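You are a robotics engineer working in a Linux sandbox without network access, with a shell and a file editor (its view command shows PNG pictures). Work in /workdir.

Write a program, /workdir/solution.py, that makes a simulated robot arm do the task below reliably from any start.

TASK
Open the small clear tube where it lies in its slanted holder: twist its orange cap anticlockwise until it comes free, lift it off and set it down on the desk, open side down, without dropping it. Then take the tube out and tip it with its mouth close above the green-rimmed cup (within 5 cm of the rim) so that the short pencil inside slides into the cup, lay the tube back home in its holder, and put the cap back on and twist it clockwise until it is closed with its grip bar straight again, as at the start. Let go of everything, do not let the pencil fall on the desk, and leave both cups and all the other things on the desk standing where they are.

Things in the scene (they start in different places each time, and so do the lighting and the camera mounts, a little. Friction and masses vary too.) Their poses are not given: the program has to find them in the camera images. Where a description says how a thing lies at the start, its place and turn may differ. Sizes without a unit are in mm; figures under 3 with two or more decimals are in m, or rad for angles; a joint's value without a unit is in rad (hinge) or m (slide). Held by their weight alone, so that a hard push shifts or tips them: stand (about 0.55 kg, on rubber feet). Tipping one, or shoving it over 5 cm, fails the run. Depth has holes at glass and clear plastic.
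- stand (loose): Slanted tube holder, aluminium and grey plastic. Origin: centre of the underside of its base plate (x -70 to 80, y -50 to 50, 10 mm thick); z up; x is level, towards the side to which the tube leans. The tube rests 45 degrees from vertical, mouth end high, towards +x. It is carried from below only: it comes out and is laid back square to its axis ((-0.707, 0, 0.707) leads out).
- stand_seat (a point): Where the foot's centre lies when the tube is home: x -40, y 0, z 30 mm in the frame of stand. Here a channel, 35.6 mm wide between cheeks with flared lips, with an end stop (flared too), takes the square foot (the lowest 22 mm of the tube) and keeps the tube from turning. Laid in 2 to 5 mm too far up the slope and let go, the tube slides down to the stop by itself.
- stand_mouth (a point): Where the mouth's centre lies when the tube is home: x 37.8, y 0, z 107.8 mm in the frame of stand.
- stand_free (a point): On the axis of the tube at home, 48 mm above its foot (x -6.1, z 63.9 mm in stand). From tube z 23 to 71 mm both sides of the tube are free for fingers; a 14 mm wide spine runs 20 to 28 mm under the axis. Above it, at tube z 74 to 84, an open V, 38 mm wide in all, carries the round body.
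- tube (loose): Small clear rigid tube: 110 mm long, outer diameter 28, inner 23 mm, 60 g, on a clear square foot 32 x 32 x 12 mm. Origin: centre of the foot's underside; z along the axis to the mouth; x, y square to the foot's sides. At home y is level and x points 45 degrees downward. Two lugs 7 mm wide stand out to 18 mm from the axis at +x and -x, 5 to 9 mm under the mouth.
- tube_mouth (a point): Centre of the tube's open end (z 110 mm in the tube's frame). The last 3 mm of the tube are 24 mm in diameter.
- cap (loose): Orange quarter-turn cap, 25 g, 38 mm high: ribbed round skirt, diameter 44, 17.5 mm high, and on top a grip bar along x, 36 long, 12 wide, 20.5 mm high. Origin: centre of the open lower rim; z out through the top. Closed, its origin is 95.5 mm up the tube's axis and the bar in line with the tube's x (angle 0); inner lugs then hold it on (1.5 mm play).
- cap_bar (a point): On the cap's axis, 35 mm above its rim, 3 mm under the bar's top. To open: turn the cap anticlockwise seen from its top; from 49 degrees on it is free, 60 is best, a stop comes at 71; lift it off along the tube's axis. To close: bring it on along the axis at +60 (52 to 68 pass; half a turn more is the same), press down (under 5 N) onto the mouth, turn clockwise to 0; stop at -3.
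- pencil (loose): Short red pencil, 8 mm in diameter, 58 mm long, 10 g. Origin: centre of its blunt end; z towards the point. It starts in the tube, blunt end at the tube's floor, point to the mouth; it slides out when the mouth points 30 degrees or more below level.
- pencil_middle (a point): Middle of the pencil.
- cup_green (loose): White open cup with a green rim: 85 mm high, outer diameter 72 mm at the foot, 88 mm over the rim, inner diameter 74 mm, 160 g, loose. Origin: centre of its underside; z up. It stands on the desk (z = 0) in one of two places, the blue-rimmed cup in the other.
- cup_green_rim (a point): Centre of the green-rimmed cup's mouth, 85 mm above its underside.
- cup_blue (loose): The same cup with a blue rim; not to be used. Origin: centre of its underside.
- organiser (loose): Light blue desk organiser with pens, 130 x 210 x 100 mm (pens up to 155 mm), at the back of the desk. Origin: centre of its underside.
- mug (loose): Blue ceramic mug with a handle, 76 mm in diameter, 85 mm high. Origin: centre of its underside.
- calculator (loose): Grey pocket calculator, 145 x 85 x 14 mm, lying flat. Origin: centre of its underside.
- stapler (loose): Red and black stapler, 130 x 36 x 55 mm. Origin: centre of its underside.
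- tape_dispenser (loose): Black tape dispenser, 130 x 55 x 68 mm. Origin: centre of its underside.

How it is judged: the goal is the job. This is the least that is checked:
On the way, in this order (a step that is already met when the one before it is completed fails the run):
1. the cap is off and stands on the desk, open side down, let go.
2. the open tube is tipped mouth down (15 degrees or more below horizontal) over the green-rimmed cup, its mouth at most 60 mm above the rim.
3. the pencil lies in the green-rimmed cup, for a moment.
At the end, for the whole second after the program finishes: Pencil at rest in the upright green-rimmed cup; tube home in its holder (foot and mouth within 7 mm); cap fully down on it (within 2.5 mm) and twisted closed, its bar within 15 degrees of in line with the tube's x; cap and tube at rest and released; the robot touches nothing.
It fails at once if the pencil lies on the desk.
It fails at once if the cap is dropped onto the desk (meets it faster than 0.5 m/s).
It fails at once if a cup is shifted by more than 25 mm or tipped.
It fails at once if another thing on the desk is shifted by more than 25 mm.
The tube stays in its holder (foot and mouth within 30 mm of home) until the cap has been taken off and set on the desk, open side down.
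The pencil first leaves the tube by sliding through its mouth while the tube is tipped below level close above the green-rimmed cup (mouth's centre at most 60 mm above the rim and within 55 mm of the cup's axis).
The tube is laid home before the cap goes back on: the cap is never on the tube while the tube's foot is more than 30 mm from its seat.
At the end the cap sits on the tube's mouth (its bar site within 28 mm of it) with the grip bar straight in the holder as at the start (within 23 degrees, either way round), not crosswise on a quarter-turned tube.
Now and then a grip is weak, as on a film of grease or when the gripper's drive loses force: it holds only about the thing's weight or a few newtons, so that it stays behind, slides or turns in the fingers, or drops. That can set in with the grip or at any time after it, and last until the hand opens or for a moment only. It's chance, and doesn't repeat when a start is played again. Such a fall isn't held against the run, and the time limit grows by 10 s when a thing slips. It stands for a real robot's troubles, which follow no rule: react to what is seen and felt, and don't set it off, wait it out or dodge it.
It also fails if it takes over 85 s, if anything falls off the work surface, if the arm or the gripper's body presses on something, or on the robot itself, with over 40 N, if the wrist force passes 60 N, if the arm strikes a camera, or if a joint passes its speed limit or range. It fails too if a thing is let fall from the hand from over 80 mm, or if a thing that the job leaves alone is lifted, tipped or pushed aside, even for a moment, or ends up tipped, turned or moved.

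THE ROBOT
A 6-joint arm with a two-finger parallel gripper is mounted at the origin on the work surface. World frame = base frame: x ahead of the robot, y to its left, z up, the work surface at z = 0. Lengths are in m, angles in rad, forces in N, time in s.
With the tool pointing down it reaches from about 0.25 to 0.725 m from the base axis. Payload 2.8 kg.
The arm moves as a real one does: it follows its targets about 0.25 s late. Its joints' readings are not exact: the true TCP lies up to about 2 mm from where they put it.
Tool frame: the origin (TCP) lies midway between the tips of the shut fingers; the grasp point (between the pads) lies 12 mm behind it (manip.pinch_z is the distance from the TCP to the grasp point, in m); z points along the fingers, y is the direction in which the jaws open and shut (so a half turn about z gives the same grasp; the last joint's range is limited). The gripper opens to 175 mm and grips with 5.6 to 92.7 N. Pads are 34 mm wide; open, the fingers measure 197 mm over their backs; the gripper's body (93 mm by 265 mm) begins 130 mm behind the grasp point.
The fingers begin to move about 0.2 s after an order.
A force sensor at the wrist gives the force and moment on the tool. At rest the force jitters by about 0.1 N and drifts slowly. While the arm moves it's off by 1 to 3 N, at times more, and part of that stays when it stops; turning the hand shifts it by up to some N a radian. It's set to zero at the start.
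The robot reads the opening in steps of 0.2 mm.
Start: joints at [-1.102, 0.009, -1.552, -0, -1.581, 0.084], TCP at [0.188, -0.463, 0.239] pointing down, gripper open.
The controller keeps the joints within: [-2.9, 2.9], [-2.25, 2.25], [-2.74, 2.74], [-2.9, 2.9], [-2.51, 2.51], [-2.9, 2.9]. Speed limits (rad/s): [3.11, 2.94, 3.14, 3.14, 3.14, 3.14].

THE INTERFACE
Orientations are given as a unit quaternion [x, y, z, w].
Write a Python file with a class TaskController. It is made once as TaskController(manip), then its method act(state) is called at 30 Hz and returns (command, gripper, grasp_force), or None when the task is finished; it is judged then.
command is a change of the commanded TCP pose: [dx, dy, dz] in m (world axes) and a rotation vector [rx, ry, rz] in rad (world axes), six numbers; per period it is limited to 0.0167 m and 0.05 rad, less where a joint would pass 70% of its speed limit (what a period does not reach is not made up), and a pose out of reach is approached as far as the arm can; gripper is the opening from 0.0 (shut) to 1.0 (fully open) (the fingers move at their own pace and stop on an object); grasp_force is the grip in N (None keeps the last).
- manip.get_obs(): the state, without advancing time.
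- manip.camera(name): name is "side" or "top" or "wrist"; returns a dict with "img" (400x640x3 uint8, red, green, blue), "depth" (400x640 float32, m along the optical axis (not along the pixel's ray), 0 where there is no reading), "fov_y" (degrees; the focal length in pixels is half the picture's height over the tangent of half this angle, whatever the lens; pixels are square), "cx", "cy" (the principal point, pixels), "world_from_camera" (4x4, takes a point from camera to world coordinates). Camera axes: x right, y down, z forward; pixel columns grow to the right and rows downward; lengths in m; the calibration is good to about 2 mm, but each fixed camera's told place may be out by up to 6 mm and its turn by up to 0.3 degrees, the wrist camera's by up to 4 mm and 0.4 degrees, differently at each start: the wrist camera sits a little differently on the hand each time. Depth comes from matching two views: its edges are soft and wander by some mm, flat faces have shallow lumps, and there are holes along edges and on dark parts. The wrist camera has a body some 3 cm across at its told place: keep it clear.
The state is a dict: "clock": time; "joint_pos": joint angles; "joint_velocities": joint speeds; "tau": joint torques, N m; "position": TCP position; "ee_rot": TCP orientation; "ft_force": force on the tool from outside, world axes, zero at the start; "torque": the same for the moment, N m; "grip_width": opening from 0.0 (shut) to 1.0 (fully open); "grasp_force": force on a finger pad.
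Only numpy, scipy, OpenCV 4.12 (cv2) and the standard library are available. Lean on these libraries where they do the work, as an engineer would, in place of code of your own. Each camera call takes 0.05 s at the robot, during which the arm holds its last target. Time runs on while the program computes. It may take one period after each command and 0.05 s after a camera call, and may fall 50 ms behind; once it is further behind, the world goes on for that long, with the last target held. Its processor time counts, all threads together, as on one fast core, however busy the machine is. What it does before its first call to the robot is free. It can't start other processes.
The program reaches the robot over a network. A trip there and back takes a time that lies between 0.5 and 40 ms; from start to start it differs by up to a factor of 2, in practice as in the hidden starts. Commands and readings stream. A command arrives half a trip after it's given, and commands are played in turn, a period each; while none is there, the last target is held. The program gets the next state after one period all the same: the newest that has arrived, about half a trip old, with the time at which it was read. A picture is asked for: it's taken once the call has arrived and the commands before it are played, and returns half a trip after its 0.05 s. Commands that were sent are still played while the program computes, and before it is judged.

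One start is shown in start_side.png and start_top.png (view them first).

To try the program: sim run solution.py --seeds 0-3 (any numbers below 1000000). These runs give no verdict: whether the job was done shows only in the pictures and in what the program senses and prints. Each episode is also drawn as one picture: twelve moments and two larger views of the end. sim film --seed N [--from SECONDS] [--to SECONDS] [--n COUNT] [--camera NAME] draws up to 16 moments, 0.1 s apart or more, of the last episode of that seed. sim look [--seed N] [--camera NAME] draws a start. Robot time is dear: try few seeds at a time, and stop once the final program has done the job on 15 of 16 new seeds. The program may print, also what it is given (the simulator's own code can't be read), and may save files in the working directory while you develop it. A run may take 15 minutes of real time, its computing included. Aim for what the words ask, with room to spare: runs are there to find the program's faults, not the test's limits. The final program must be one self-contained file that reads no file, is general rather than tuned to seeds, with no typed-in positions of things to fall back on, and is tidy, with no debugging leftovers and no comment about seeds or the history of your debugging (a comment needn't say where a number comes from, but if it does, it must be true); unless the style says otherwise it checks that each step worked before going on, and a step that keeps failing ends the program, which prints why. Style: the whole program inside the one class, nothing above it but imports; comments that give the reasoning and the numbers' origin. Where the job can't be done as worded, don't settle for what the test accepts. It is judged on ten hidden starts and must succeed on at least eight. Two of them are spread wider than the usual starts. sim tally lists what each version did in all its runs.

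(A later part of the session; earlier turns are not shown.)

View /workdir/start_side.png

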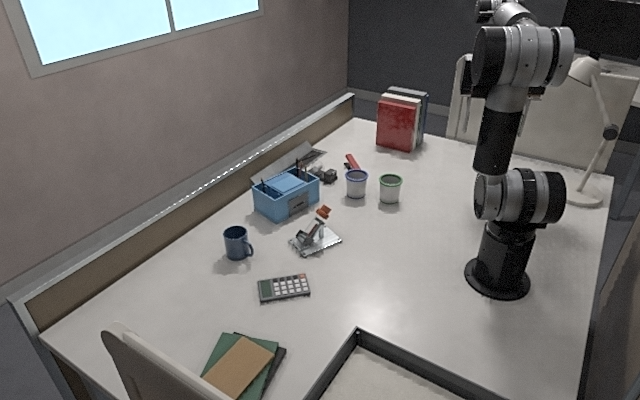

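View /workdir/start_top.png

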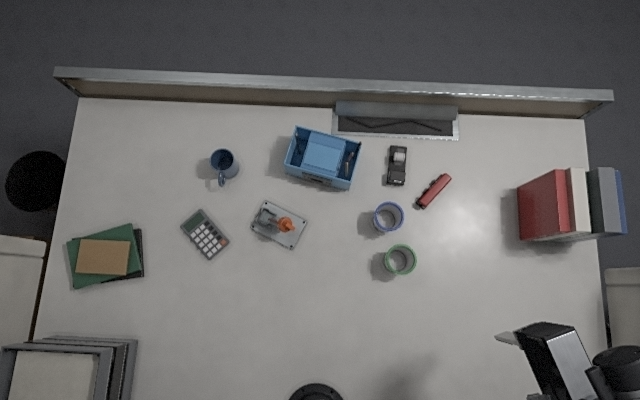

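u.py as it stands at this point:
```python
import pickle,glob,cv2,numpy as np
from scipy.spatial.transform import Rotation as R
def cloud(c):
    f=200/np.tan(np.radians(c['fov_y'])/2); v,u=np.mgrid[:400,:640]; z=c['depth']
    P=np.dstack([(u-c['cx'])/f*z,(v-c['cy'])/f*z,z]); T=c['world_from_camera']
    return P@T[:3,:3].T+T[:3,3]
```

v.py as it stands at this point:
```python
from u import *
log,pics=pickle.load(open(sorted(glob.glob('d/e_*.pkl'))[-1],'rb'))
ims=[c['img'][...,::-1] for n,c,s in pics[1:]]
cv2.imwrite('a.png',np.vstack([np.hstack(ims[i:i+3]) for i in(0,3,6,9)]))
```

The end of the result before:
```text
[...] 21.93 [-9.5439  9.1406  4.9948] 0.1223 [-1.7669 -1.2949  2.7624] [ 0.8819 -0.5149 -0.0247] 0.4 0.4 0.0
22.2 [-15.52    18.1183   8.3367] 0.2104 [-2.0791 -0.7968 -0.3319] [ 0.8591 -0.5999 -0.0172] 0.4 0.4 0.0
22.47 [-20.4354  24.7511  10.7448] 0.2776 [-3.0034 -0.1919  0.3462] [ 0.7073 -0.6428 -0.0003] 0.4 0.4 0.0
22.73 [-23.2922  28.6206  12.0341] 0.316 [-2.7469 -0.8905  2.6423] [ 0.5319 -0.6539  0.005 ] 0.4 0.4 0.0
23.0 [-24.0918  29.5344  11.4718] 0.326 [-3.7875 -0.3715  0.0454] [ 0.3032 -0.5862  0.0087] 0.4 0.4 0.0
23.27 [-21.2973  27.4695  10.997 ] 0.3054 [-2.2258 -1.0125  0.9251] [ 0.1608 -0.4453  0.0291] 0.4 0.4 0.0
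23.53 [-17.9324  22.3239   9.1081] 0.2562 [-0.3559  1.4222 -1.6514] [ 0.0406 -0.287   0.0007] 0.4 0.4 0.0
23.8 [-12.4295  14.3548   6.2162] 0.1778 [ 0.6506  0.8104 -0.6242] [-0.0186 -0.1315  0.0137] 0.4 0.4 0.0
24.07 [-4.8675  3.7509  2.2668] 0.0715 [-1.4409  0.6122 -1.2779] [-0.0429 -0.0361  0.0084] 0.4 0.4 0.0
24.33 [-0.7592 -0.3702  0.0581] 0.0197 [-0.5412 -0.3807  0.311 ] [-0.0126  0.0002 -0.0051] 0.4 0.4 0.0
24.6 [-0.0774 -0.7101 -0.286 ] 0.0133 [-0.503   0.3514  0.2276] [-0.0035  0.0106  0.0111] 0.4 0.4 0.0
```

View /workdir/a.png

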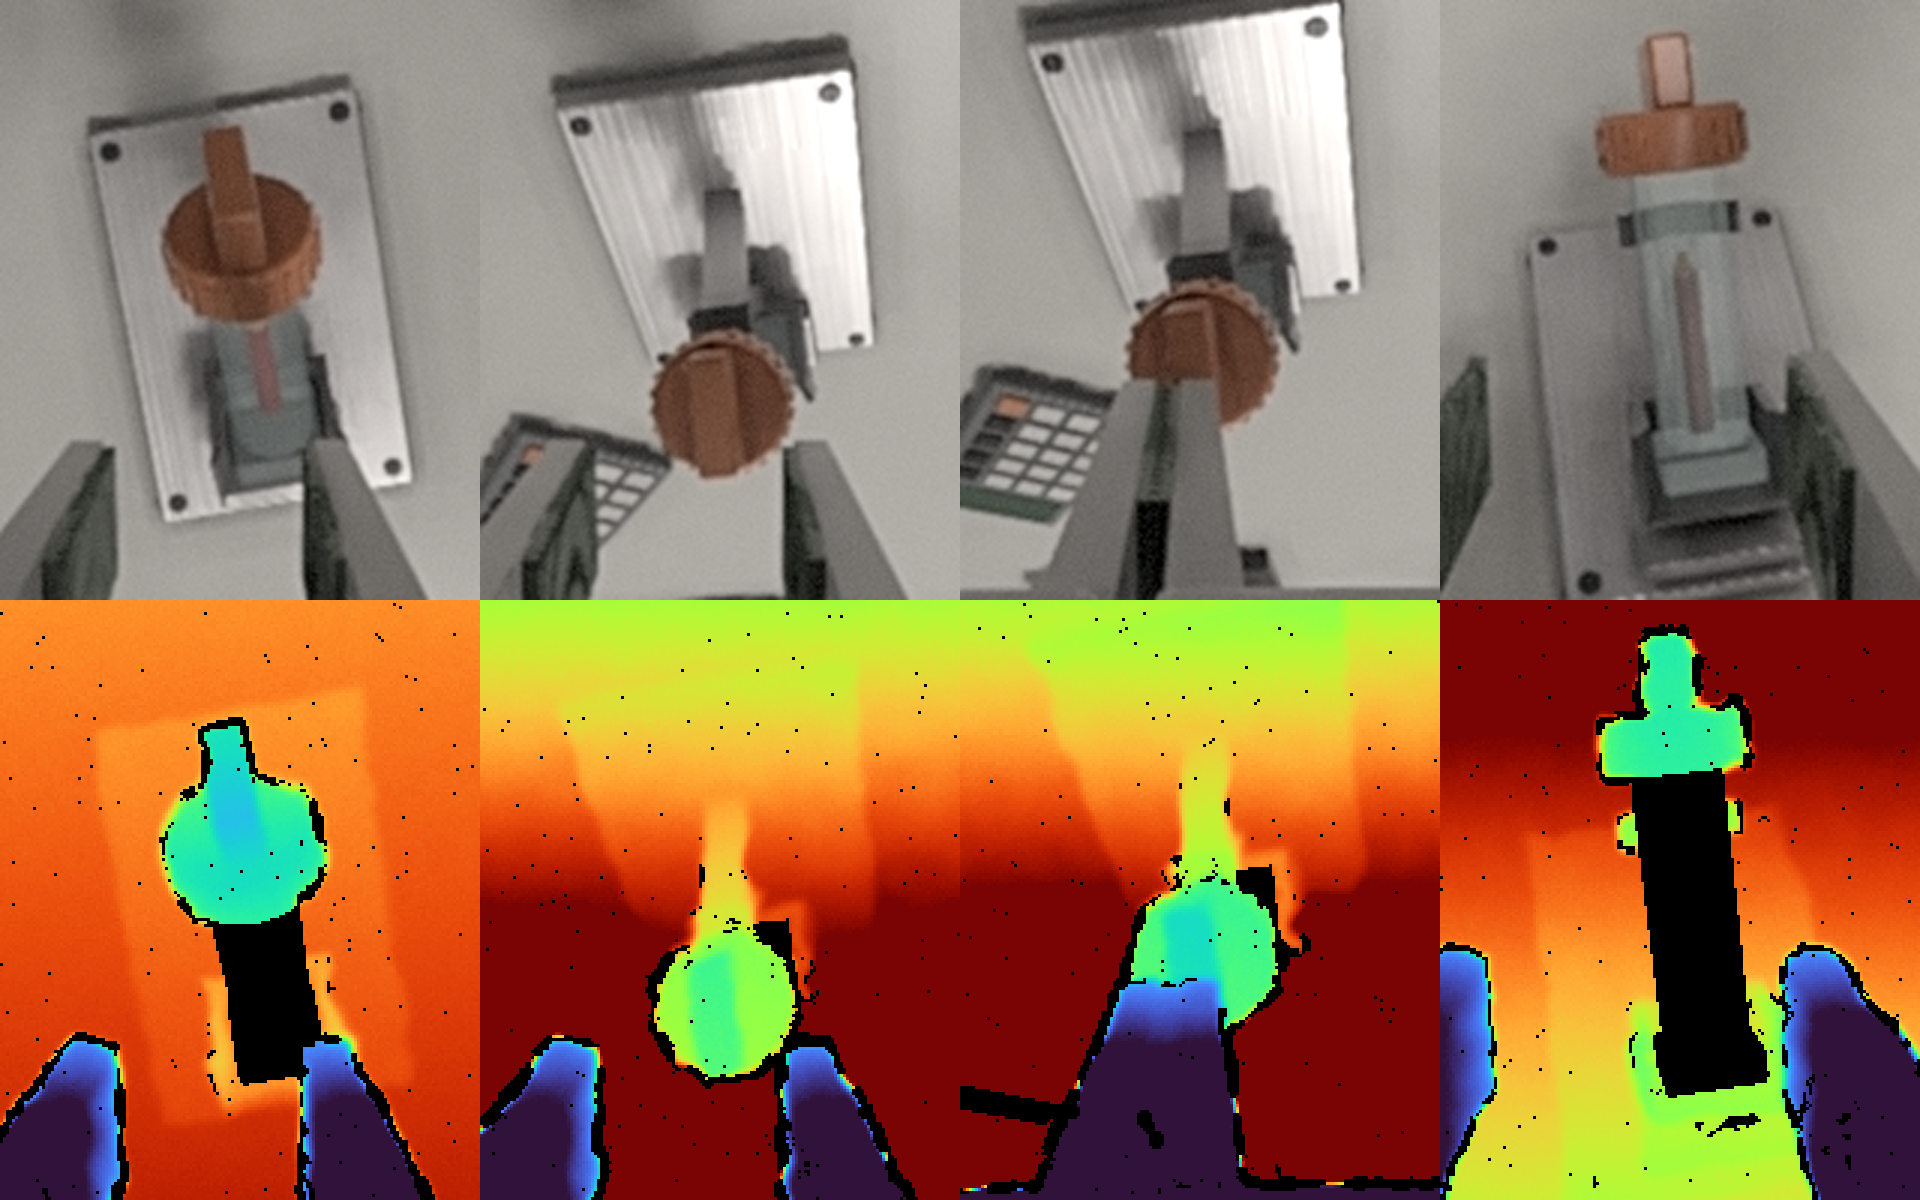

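```bash
cd /workdir; cat > v.py <<'E'
from u import *
np.set_printoptions(precision=4,suppress=True,linewidth=160)
fs=sorted(glob.glob('d/p_*.pkl'));ims=[]
for f in fs[:6]:
    d=pickle.load(open(f,'rb')); c=d['wrist']
    ims.append(cv2.resize(np.hstack([c['img'][190:310,95:200,::-1],c['img'][190:310,410:515,::-1]]),None,fx=4,fy=4,interpolation=cv2.INTER_CUBIC))
    P=cloud(c); m=(c['depth']>0)&(abs(P[...,2])<.012); m[:, :150]=0;m[:,480:]=0
    A=np.c_[P[m][:,:2]-d['st']['position'][:2],np.ones(m.sum())];print(np.linalg.lstsq(A,P[m][:,2],rcond=None)[0])
    T=np.eye(4);T[:3,:3]=R.from_quat(d['st']['ee_rot']).as_matrix();T[:3,3]=d['st']['position']
    Q=(P-T[:3,3])@T[:3,:3]; 
    for sg in (1,-1):
      k=(c['depth']>0)&(abs(Q[...,2]+.02)<.008)&(Q[...,1]*sg>.05)&(Q[...,1]*sg<.12)&(abs(Q[...,0])<.008); print(np.median(Q[k],0))
cv2.imwrite('a.png',np.vstack([np.hstack(ims[i:i+2]) for i in(0,2,4)]))
E
python3 v.py; sed -i 's/precision=4/precision=7/' k.py; cp a.png b.png; python3 k.py | sed -n 20,27p
```

View /workdir/b.png

```text
[-0.0028 -0.0002 -0.0019]
[ 0.0009  0.0887 -0.0199]
[ 0.0008 -0.0858 -0.0203]
[ 0.0006  0.0031 -0.0025]
[ 0.0006  0.0861 -0.0205]
[ 0.     -0.0897 -0.0199]
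[0.0045 0.004  0.0001]
[ 0.0006  0.0886 -0.0206]
[ 0.0002 -0.0856 -0.0201]
[0.0021 0.0038 0.0023]
[ 0.0001  0.0882 -0.021 ]
[ 0.0001 -0.0864 -0.02  ]
[0.001  0.0036 0.0023]
[ 0.0004  0.0891 -0.0206]
[-0.0001 -0.0853 -0.0198]
[ 0.0004  0.0035 -0.0025]
[-0.0002  0.0878 -0.0214]
[ 0.0009 -0.0863 -0.0207]
[[-0.        -0.         0.144515 ]
 [-0.         0.0028933  0.144515 ]
 [ 0.         0.0028933  0.35139  ]
 [-0.         0.0028933  0.247645 ]
 [ 0.        -0.02522    0.247645 ]
 [-0.        -0.02522    0.203445 ]
 [ 0.         0.         0.203445 ]] 1.0547118733938987e-15
0.0 [0. 0. 0.] 0.0 [0. 0. 0.] [-0.0000754 -0.0010613  0.000642 ] 1.0 1.0 0.0
```

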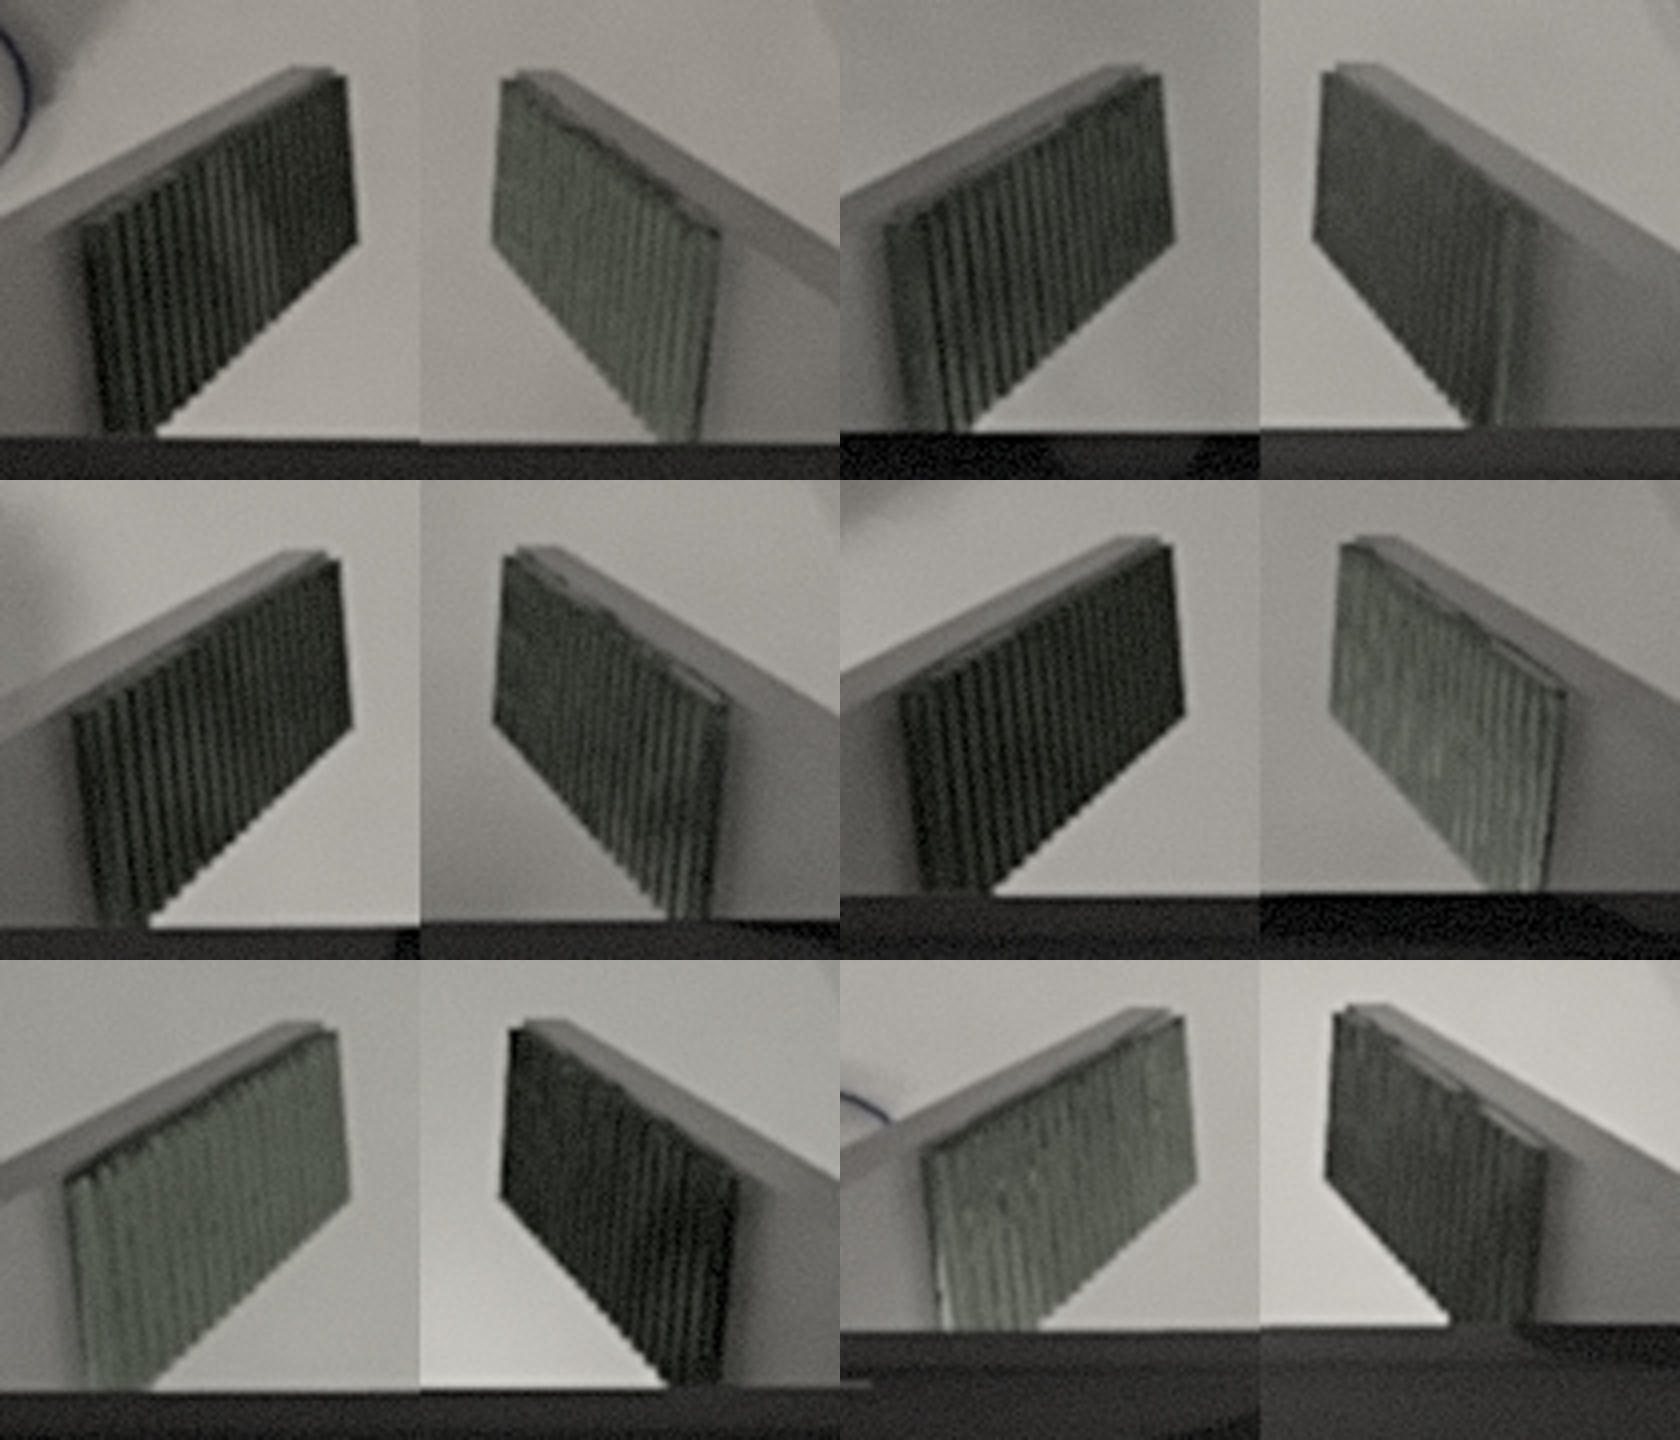

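```bash
cd /workdir; cat > c.py <<'E'
from u import *
from scipy.optimize import least_squares
from scipy.ndimage import map_coordinates, gaussian_filter1d
np.set_printoptions(precision=2,suppress=True,linewidth=160)
def pose(st):
    T=np.eye(4);T[:3,:3]=R.from_quat(st['ee_rot']).as_matrix();T[:3,3]=st['position'];return T
def proj(c,T,P):
    Q=(P-T[:3,3])@T[:3,:3];f=200/np.tan(np.radians(c['fov_y'])/2);return Q[...,:2]/Q[...,2:]*f+[c['cx'],c['cy']]
def mod(M,x):
    M=M.copy();M[:3,:3]=R.from_rotvec(x[3:]*1e-3).as_matrix()@M[:3,:3];M[:3,3]+=x[:3]*1e-3;return M
def edges(w,tap,z0,y,wt):
    E=[]
    for s in(1,-1):
        E+=[(np.array([-w+.003,s*y,z0]),np.array([w-.003,s*y,z0]),np.array([0,0,1.])),
            (np.array([-w-tap*.004,s*y,z0-.004]),np.array([-w-tap*.04,s*y,z0-.04]),np.array([-1,0,0.])),
            (np.array([wt,s*(y+.004),z0]),np.array([wt,s*(y+.007),z0]),np.array([1,0,0.]))]
    return E
D=[pickle.load(open(f,'rb')) for f in sorted(glob.glob('d/p_*.pkl'))]
obs=[]
for d in D:
    c=d['wrist'];M=np.linalg.inv(pose(d['st']))@c['world_from_camera'];g=c['img'].astype('f4').mean(2);o=[]
    for a,b,n in edges(.016,0,0,.0875,.0165):
        P=np.linspace(a,b,14);u=proj(c,M,P);t=u[-1]-u[0];nn=np.array([t[1],-t[0]])/np.hypot(*t)
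        if nn@(proj(c,M,P[0]+n*1e-3)-u[0])<0: nn=-nn
        s=np.arange(-9,9,.1);S=u[:,None]+s[:,None]*nn
        pr=gaussian_filter1d(map_coordinates(g,[S[...,1],S[...,0]],order=1),7,order=1,axis=1)
        o.append(u+s[pr.argmax(1)][:,None]*nn)
    obs.append((c,M,o))
    print([round(float(np.median(e[:,1])),1) for e in o], np.argmin(np.diff(g[280:320,250:380].mean(1)))+280)
def res(x):
    r=[]
    for i,(c,M,o) in enumerate(obs):
        xx=x[4+6*i:10+6*i];M2=mod(M,xx)
        for (a,b,n),e in zip(edges(x[0]*1e-3,x[1]*1e-2,x[2]*1e-3,.0875,x[0]*1e-3+x[3]*1e-3),o):
            u=proj(c,M2,np.array([a,b]));t=u[1]-u[0];r.append((e-u[0])@np.array([t[1],-t[0]])/np.hypot(*t))
        r.append(xx/[2,2,2,4,4,4]*.4)
    return np.concatenate(r)
s=least_squares(res,np.r_[16,0,0,.5,np.zeros(48)],loss='soft_l1',f_scale=.5);print(s.x[:4]);print(s.x[4:].reshape(-1,6),np.median(abs(s.fun)))
for i,(c,M,o) in enumerate(obs):
    M2=mod(M,s.x[4+6*i:10+6*i]);print((M@np.linalg.inv(M2))[:3,3]*1e3, [np.round(np.std(v),2) for v in s.fun.reshape(8,-1)[i][:84].reshape(6,14)])
pickle.dump([mod(M,s.x[4+6*i:10+6*i]) for i,(c,M,o) in enumerate(obs)],open('d/M.pk','wb'))
# screws
log,pics=pickle.load(open(sorted(glob.glob('d/e_*.pkl'))[0],'rb'))
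for k,guess in((1,[(279,124),(344,117),(360,219),(296,227)]),(2,[(273,110),(349,97),(367,215),(295,227)]),(10,[(260,167),(366,153),(374,214),(271,227)])):
    c=pics[k][1];g=c['img'].astype('f4').mean(2);bh=cv2.morphologyEx(g,cv2.MORPH_BLACKHAT,np.ones((11,11)))
    T=c['world_from_camera'];f=200/np.tan(np.radians(c['fov_y'])/2);W=[]
    for u,v in guess:
        for it in range(3):
            u0,v0=int(round(u)),int(round(v));vv,uu=np.mgrid[v0-4:v0+5,u0-4:u0+5];w=bh[vv,uu];w=np.clip(w-w.max()*.4,0,None);u,v=(uu*w).sum()/w.sum(),(vv*w).sum()/w.sum()
        r=T[:3,:3]@[(u-c['cx'])/f,(v-c['cy'])/f,1];W.append(T[:3,3]+r*(.0105-T[2,3])/r[2])
    W=np.array(W)*1e3;print(W.mean(0),np.linalg.norm(W-np.roll(W,1,0),axis=1),W[0])
E
python3 c.py
```

```text
[228.1, 260.3, 207.3, 227.8, 262.1, 206.2] 299
[227.8, 262.1, 205.2, 228.3, 259.0, 208.3] 297
[228.1, 259.8, 206.6, 228.0, 262.3, 207.2] 300
[228.1, 259.1, 203.5, 228.1, 259.3, 203.7] 293
[228.2, 258.3, 206.3, 228.0, 260.8, 204.9] 296
[228.0, 258.1, 200.5, 227.8, 259.0, 201.4] 281
[228.1, 256.4, 198.6, 227.8, 257.2, 201.4] 286
[228.0, 259.7, 203.9, 228.1, 259.5, 204.5] 292
[14.05  0.03 -1.82  3.91]
[[ 2.58 -2.1  -1.08 -1.09 -0.92 -4.39]
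 [-1.18  6.95 -0.06 13.57 11.44 12.88]
 [ 2.01 -2.49  0.84 -5.47 -0.42  1.78]
 [ 0.33 -1.39  1.52 -4.22 -3.45 -0.08]
 [-0.45 -2.75  2.47 -3.71  2.79 -0.7 ]
 [-0.54 -0.72 -3.05 -1.19 -3.63  3.11]
 [-7.06  4.63 -2.17 19.51 17.28 11.08]
 [ 0.72 -0.07  0.81 -2.2  -2.96  2.29]] 0.14366082228153915
[-2.32  1.5   1.14] [np.float64(0.12), np.float64(0.18), np.float64(0.69), np.float64(0.1), np.float64(0.12), np.float64(0.13)]
[-1.79 -2.73 -0.57] [np.float64(0.14), np.float64(0.13), np.float64(0.06), np.float64(0.09), np.float64(0.43), np.float64(0.78)]
[-1.92  1.31 -0.86] [np.float64(0.11), np.float64(0.1), np.float64(0.77), np.float64(0.11), np.float64(0.1), np.float64(0.28)]
[ 0.5   0.37 -1.31] [np.float64(0.11), np.float64(0.13), np.float64(0.6), np.float64(0.1), np.float64(0.13), np.float64(0.08)]
[-0.21  1.81 -2.71] [np.float64(0.12), np.float64(0.14), np.float64(1.0), np.float64(0.1), np.float64(0.12), np.float64(1.76)]
[1.4  0.66 3.3 ] [np.float64(0.34), np.float64(0.18), np.float64(0.08), np.float64(0.13), np.float64(0.14), np.float64(0.08)]
[2.71 0.88 1.24] [np.float64(0.63), np.float64(0.17), np.float64(1.24), np.float64(1.09), np.float64(0.45), np.float64(1.3)]
[-0.04 -0.29 -0.62] [np.float64(0.12), np.float64(0.11), np.float64(0.2), np.float64(0.1), np.float64(0.14), np.float64(0.08)]
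[402.45 188.18  10.5 ] [134.24  83.94 133.98  83.9 ] [455.16 129.19  10.5 ]
[402.14 188.04  10.5 ] [134.25  84.   133.89  84.03] [454.93 129.1   10.5 ]
[402.29 184.76  10.5 ] [ 84.12 134.12  82.41 143.88] [431.28 260.34  10.5 ]
```

```bash
cd /workdir; cat > c2.py <<'E'
exec(open('c.py').read().split('def edges')[0])
def edges(w,z0,bx,wt):
    E=[];y=.0875
    for s in(1,-1):
        E+=[(np.array([-.011,s*y,z0]),np.array([.011,s*y,z0]),np.array([0,0,1.]),1),
            (np.array([-w,s*y,z0-.004]),np.array([-w,s*y,z0-.034]),np.array([-1,0,0.]),1)]
    E+=[(np.array([bx,-.03,-.1415]),np.array([bx,.03,-.1415]),np.array([0,0,1.]),1)]
    return E
D=[pickle.load(open(f,'rb')) for f in sorted(glob.glob('d/p_*.pkl'))]
obs=[]
for d in D:
    c=d['wrist'];M=np.linalg.inv(pose(d['st']))@c['world_from_camera'];g=c['img'].astype('f4').mean(2);o=[]
    for k,(a,b,n,_) in enumerate(edges(.014,-.0018,.024,0)):
        P=np.linspace(a,b,14);u=proj(c,M,P);t=u[-1]-u[0];nn=np.array([t[1],-t[0]])/np.hypot(*t)
        if nn@(proj(c,M,P[0]+n*1e-3)-u[0])<0: nn=-nn
        s=np.arange(-9,9,.1) if k<4 else np.arange(-25,25,.1);S=u[:,None]+s[:,None]*nn
        pr=gaussian_filter1d(map_coordinates(g,[S[...,1],S[...,0]],order=1),7,order=1,axis=1)
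        o.append(u+s[pr.argmax(1)][:,None]*nn)
    # upper corner of pad
    cs=[]
    for e,sg in((o[0],1),(o[2],-1)):
        p=np.polyfit(e[:,1],e[:,0],1);v=np.arange(192,220,.1);u=np.polyval(p,v)+sg*1.0
        pr=gaussian_filter1d(map_coordinates(g,[v,u],order=1),7,order=1);vv=v[pr.argmin()];cs.append([np.polyval(p,vv),vv])
    obs.append((c,M,o,np.array(cs)));print(np.median(o[4][:,1]),cs)
def res(x):
    r=[]
    for i,(c,M,o,cs) in enumerate(obs):
        xx=x[4+6*i:10+6*i];M2=mod(M,xx)
        for (a,b,n,_),e in zip(edges(*x[:4]*1e-3),o):
            u=proj(c,M2,np.array([a,b]));t=u[1]-u[0];r.append((e-u[0])@np.array([t[1],-t[0]])/np.hypot(*t))
        r.append((proj(c,M2,np.array([[x[3]*1e-3,s*.0875,x[1]*1e-3] for s in(1,-1)]))-cs)[:,1])
        r.append(xx/[2,2,2,4,4,4]*.4)
    return np.concatenate(r)
s=least_squares(res,np.r_[14,-1.8,24,14,np.zeros(48)],loss='soft_l1',f_scale=.5);print(s.x[:4]);print(s.x[4:].reshape(-1,6),np.median(abs(s.fun)));print(s.fun.reshape(8,-1)[:,70:72])
for i,(c,M,o,cs) in enumerate(obs):
    M2=mod(M,s.x[4+6*i:10+6*i]);c=dict(c);T=pose(D[i]['st']);c['world_from_camera']=T@M2;P=cloud(c);m=(c['depth']>0)&(abs(P[...,2])<.012); m[:, :150]=0;m[:,480:]=0
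    Q=(P-T[:3,3])@T[:3,:3];k=(c['depth']>0)&(abs(Q[...,2]+.02)<.008)&(abs(Q[...,1])>.05)&(abs(Q[...,1])<.12)&(abs(Q[...,0])<.008)
    A=np.c_[P[m][:,:2]-T[:2,3],np.ones(m.sum())];print((M2-M)[:3,3]*1e3,np.linalg.lstsq(A,P[m][:,2],rcond=None)[0]*1e3,np.median(abs(Q[k][:,1]))*1e3)
E
python3 c2.py
cat > ik.py <<'E'
from u import *
AX=np.array([[0,0,1],[0,1,0],[0,-1,0],[0,0,1],[0,-1,0],[0,0,1.]]);L=np.array([[0,.00868,.28903],[0,0,.35139],[0,0,.49529],[0,-.05044,0],[0,0,.40689],[0,0,0]])
def fk(q):
    r=np.eye(3);p=np.zeros(3);Z=[];O=[]
    for i in range(6):
        Z.append(r@AX[i]);O.append(p);r=r@cv2.Rodrigues(AX[i]*q[i])[0];p=p+r@L[i]
    return p,r@np.diag([-1,-1,1]),np.vstack([np.cross(Z,p-np.array(O)).T,np.array(Z).T])
def ik(p,r):
    w=p-r[:,2]*.407;az=np.arctan2(w[1],w[0]);yaw=np.arctan2(r[1,0]+r[0,1],r[0,0]-r[1,1])
    q=np.array([az,.1,-1.6,0,-1.5,(az-yaw+np.pi)%(2*np.pi)-np.pi])
    for i in range(30):
        a,b,J=fk(q);e=np.r_[p-a,cv2.Rodrigues(r@b.T)[0].ravel()]
        if abs(e).max()<1e-4: return q
        d=np.linalg.solve(J.T@J+1e-4*np.eye(6),J.T@e);q=q+d/max(1,abs(d).max()/.5)
    return q*np.nan
np.set_printoptions(precision=2,suppress=True,linewidth=200)
for x,y in((.38,.1),(.38,.27),(.55,.1),(.55,.25)):
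  for yaw in(-140,-125,-90,-55,-40):
    S=R.from_euler('z',yaw,degrees=True).as_matrix();T=S@R.from_euler('y',45,degrees=True).as_matrix();o=np.array([x,y,0])+S@[-.04,0,.03]
    c=ik(o+T[:,2]*.16,T@np.diag([1,-1,-1]));G=np.array([T[:,2],-T[:,1],T[:,0]]).T
    t=ik(o+T[:,2]*.046-T[:,0]*.06,G);t2=ik(o+T[:,2]*.046-T[:,0]*.06,G@R.from_euler('y',-20,degrees=True).as_matrix())
    print(x,y,yaw,c,t,t2)
E
python3 ik.py
```

```text
299.6171625294786 [[np.float64(429.91859557610076), np.float64(209.19999999999902)], [np.float64(181.06438507395367), np.float64(208.39999999999907)]]
297.2510502617729 [[np.float64(425.0013379941713), np.float64(207.39999999999912)], [np.float64(174.77150543438745), np.float64(208.09999999999908)]]
300.70104083671 [[np.float64(430.2632607508518), np.float64(208.39999999999907)], [np.float64(179.28824221531835), np.float64(209.499999999999)]]
293.14743936243997 [[np.float64(429.3507011806657), np.float64(205.29999999999924)], [np.float64(177.51405618756152), np.float64(205.79999999999922)]]
296.91056483143706 [[np.float64(431.999391884904), np.float64(206.69999999999916)], [np.float64(178.89177201281996), np.float64(207.09999999999914)]]
281.7450820698972 [[np.float64(427.8266176302813), np.float64(202.6999999999994)], [np.float64(180.65733865054003), np.float64(203.49999999999935)]]
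277.5648691788691 [[np.float64(430.0568918280675), np.float64(200.8999999999995)], [np.float64(181.5143502624698), np.float64(200.19999999999953)]]
292.59710363227555 [[np.float64(428.31090478143176), np.float64(205.79999999999922)], [np.float64(177.11551977988353), np.float64(206.79999999999916)]]
[14.26 -1.56 22.23 16.49]
[[ 3.37 -0.93 -0.37  2.4  -5.23 -1.56]
 [ 1.57  1.7   0.52 -2.64 -1.48  1.64]
 [ 2.32 -1.07  1.48 -1.05 -2.6   4.54]
 [-0.53 -0.49  1.65 -1.55 -0.13  2.02]
 [ 0.13 -1.38  3.03  0.35 -1.27  2.53]
 [-2.5  -0.66 -3.43 -0.95  4.89  3.24]
 [-4.6  -1.11 -1.7   1.91  4.62 -1.41]
 [-0.71  0.22  0.8  -1.28  3.01  3.05]] 0.07874750805233147
[[-0.31 -0.01]
 [ 0.14  0.01]
 [-0.17 -0.08]
 [ 0.14  0.24]
 [-0.28 -0.07]
 [ 0.04  0.09]
 [-0.06  0.22]
 [ 0.12 -0.04]]
[ 3.37 -0.93 -0.37] [-2.55  5.45 -1.14] 87.29972552560395
[1.57 1.7  0.52] [-2.39  3.46 -2.96] 87.79821665159069
[ 2.32 -1.07  1.48] [ 2.53  6.05 -1.24] 87.03483143138303
[-0.53 -0.49  1.65] [0.57 3.38 0.67] 87.22315911788507
[ 0.13 -1.38  3.03] [ 0.84  5.02 -0.61] 87.25048380005506
[-2.5  -0.66 -3.43] [ 1.44 -1.49  0.57] 87.00573885575865
[-4.6  -1.11 -1.7 ] [ 3.18 -2.67 -3.35] 87.90168075881625
[-0.71  0.22  0.8 ] [-3.02  0.97 -1.27] 87.2834153403049
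0.38 0.1 -140 [-0.74 -1.22 -2.68  0.78 -1.56  1.75] [ 0.52  0.75 -1.14 -0.14 -2.02  2.95] [ 0.48  0.37 -1.51 -0.09 -1.69  2.94]
0.38 0.1 -125 [-0.74 -0.67 -2.44  0.78 -1.52  1.34] [ 0.64  0.68 -1.27 -0.24 -1.94  2.82] [ 0.58  0.31 -1.59 -0.16 -1.65  2.78]
0.38 0.1 -90 [-0.53  0.03 -1.92  0.66 -1.65  0.93] [ 0.92  0.39 -1.68 -0.45 -1.72  2.58] [ 0.78  0.08 -1.86 -0.3  -1.52  2.42]
0.38 0.1 -55 [-0.26  0.45 -1.43  0.5  -1.88  0.69] [ 1.19 -0.03 -2.19 -0.64 -1.5   2.36] [ 0.94 -0.27 -2.2  -0.42 -1.38  2.01]
0.38 0.1 -40 [-0.14  0.59 -1.24  0.42 -1.98  0.59] [ 1.29 -0.29 -2.41 -0.71 -1.44  2.24] [ 0.97 -0.47 -2.35 -0.45 -1.34  1.79]
0.38 0.27 -140 [ 0.74 -1.78 -2.91 -0.03 -1.23  3.18] [ 0.7   1.08 -0.61  0.   -2.23  3.15] [ 0.7   0.61 -1.17  0.   -1.8   3.15]
0.38 0.27 -125 [ 0.03 -1.17 -2.67  0.65 -1.19  2.11] [ 0.81  1.03 -0.7  -0.13 -2.18  2.97] [ 0.79  0.59 -1.21 -0.07 -1.77  2.97]
0.38 0.27 -90 [-0.17 -0.18 -2.1   0.78 -1.44  1.21] [ 1.07  0.76 -1.15 -0.37 -1.92  2.63] [ 0.98  0.42 -1.45 -0.24 -1.64  2.58]
0.38 0.27 -55 [ 0.01  0.37 -1.53  0.63 -1.72  0.91] [ 1.3   0.39 -1.7  -0.58 -1.61  2.41] [ 1.13  0.14 -1.81 -0.38 -1.44  2.19]
0.38 0.27 -40 [ 0.11  0.56 -1.28  0.56 -1.86  0.81] [ 1.39  0.19 -1.95 -0.67 -1.48  2.32] [ 1.18 -0.02 -1.97 -0.43 -1.35  2.01]
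0.55 0.1 -140 [-0.36 -0.49 -2.33  0.81 -1.02  1.74] [nan nan nan nan nan nan] [ 0.38  0.86 -0.82 -0.14 -1.88  2.81]
0.55 0.1 -125 [-0.45 -0.17 -2.09  0.84 -1.22  1.42] [ 0.51  1.28 -0.32 -0.4  -2.23  2.56] [ 0.45  0.76 -0.97 -0.21 -1.79  2.63]
0.55 0.1 -90 [-0.39  0.42 -1.45  0.71 -1.62  1.08] [ 0.72  0.72 -1.23 -0.57 -1.74  2.36] [ 0.59  0.47 -1.41 -0.36 -1.53  2.22]
0.55 0.1 -55 [-0.21  0.96 -0.67  0.58 -2.06  0.88] [ 0.87  0.24 -1.91 -0.78 -1.34  2.15] [ 0.66  0.11 -1.84 -0.46 -1.24  1.78]
0.55 0.1 -40 [nan nan nan nan nan nan] [ 0.88 -0.   -2.17 -0.88 -1.17  2.03] [ 0.65 -0.05 -2.01 -0.47 -1.13  1.54]
0.55 0.25 -140 [ 0.19 -0.61 -2.43  0.57 -0.69  2.31] [nan nan nan nan nan nan] [ 0.55  1.19 -0.27 -0.07 -2.11  2.97]
0.55 0.25 -125 [-0.06 -0.33 -2.22  0.83 -0.96  1.73] [nan nan nan nan nan nan] [ 0.62  1.06 -0.5  -0.16 -1.99  2.77]
0.55 0.25 -90 [-0.15  0.3  -1.6   0.78 -1.44  1.23] [ 0.86  1.09 -0.65 -0.53 -1.99  2.36] [ 0.76  0.73 -1.03 -0.31 -1.69  2.35]
0.55 0.25 -55 [-0.02  0.87 -0.81  0.65 -1.91  1.02] [ 1.02  0.54 -1.51 -0.71 -1.5   2.19] [ 0.86  0.37 -1.53 -0.43 -1.37  1.93]
0.55 0.25 -40 [ 0.06  1.22 -0.24  0.64 -2.2   1.  ] [ 1.06  0.32 -1.81 -0.8  -1.31  2.1 ] [ 0.87  0.22 -1.73 -0.46 -1.23  1.73]
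```

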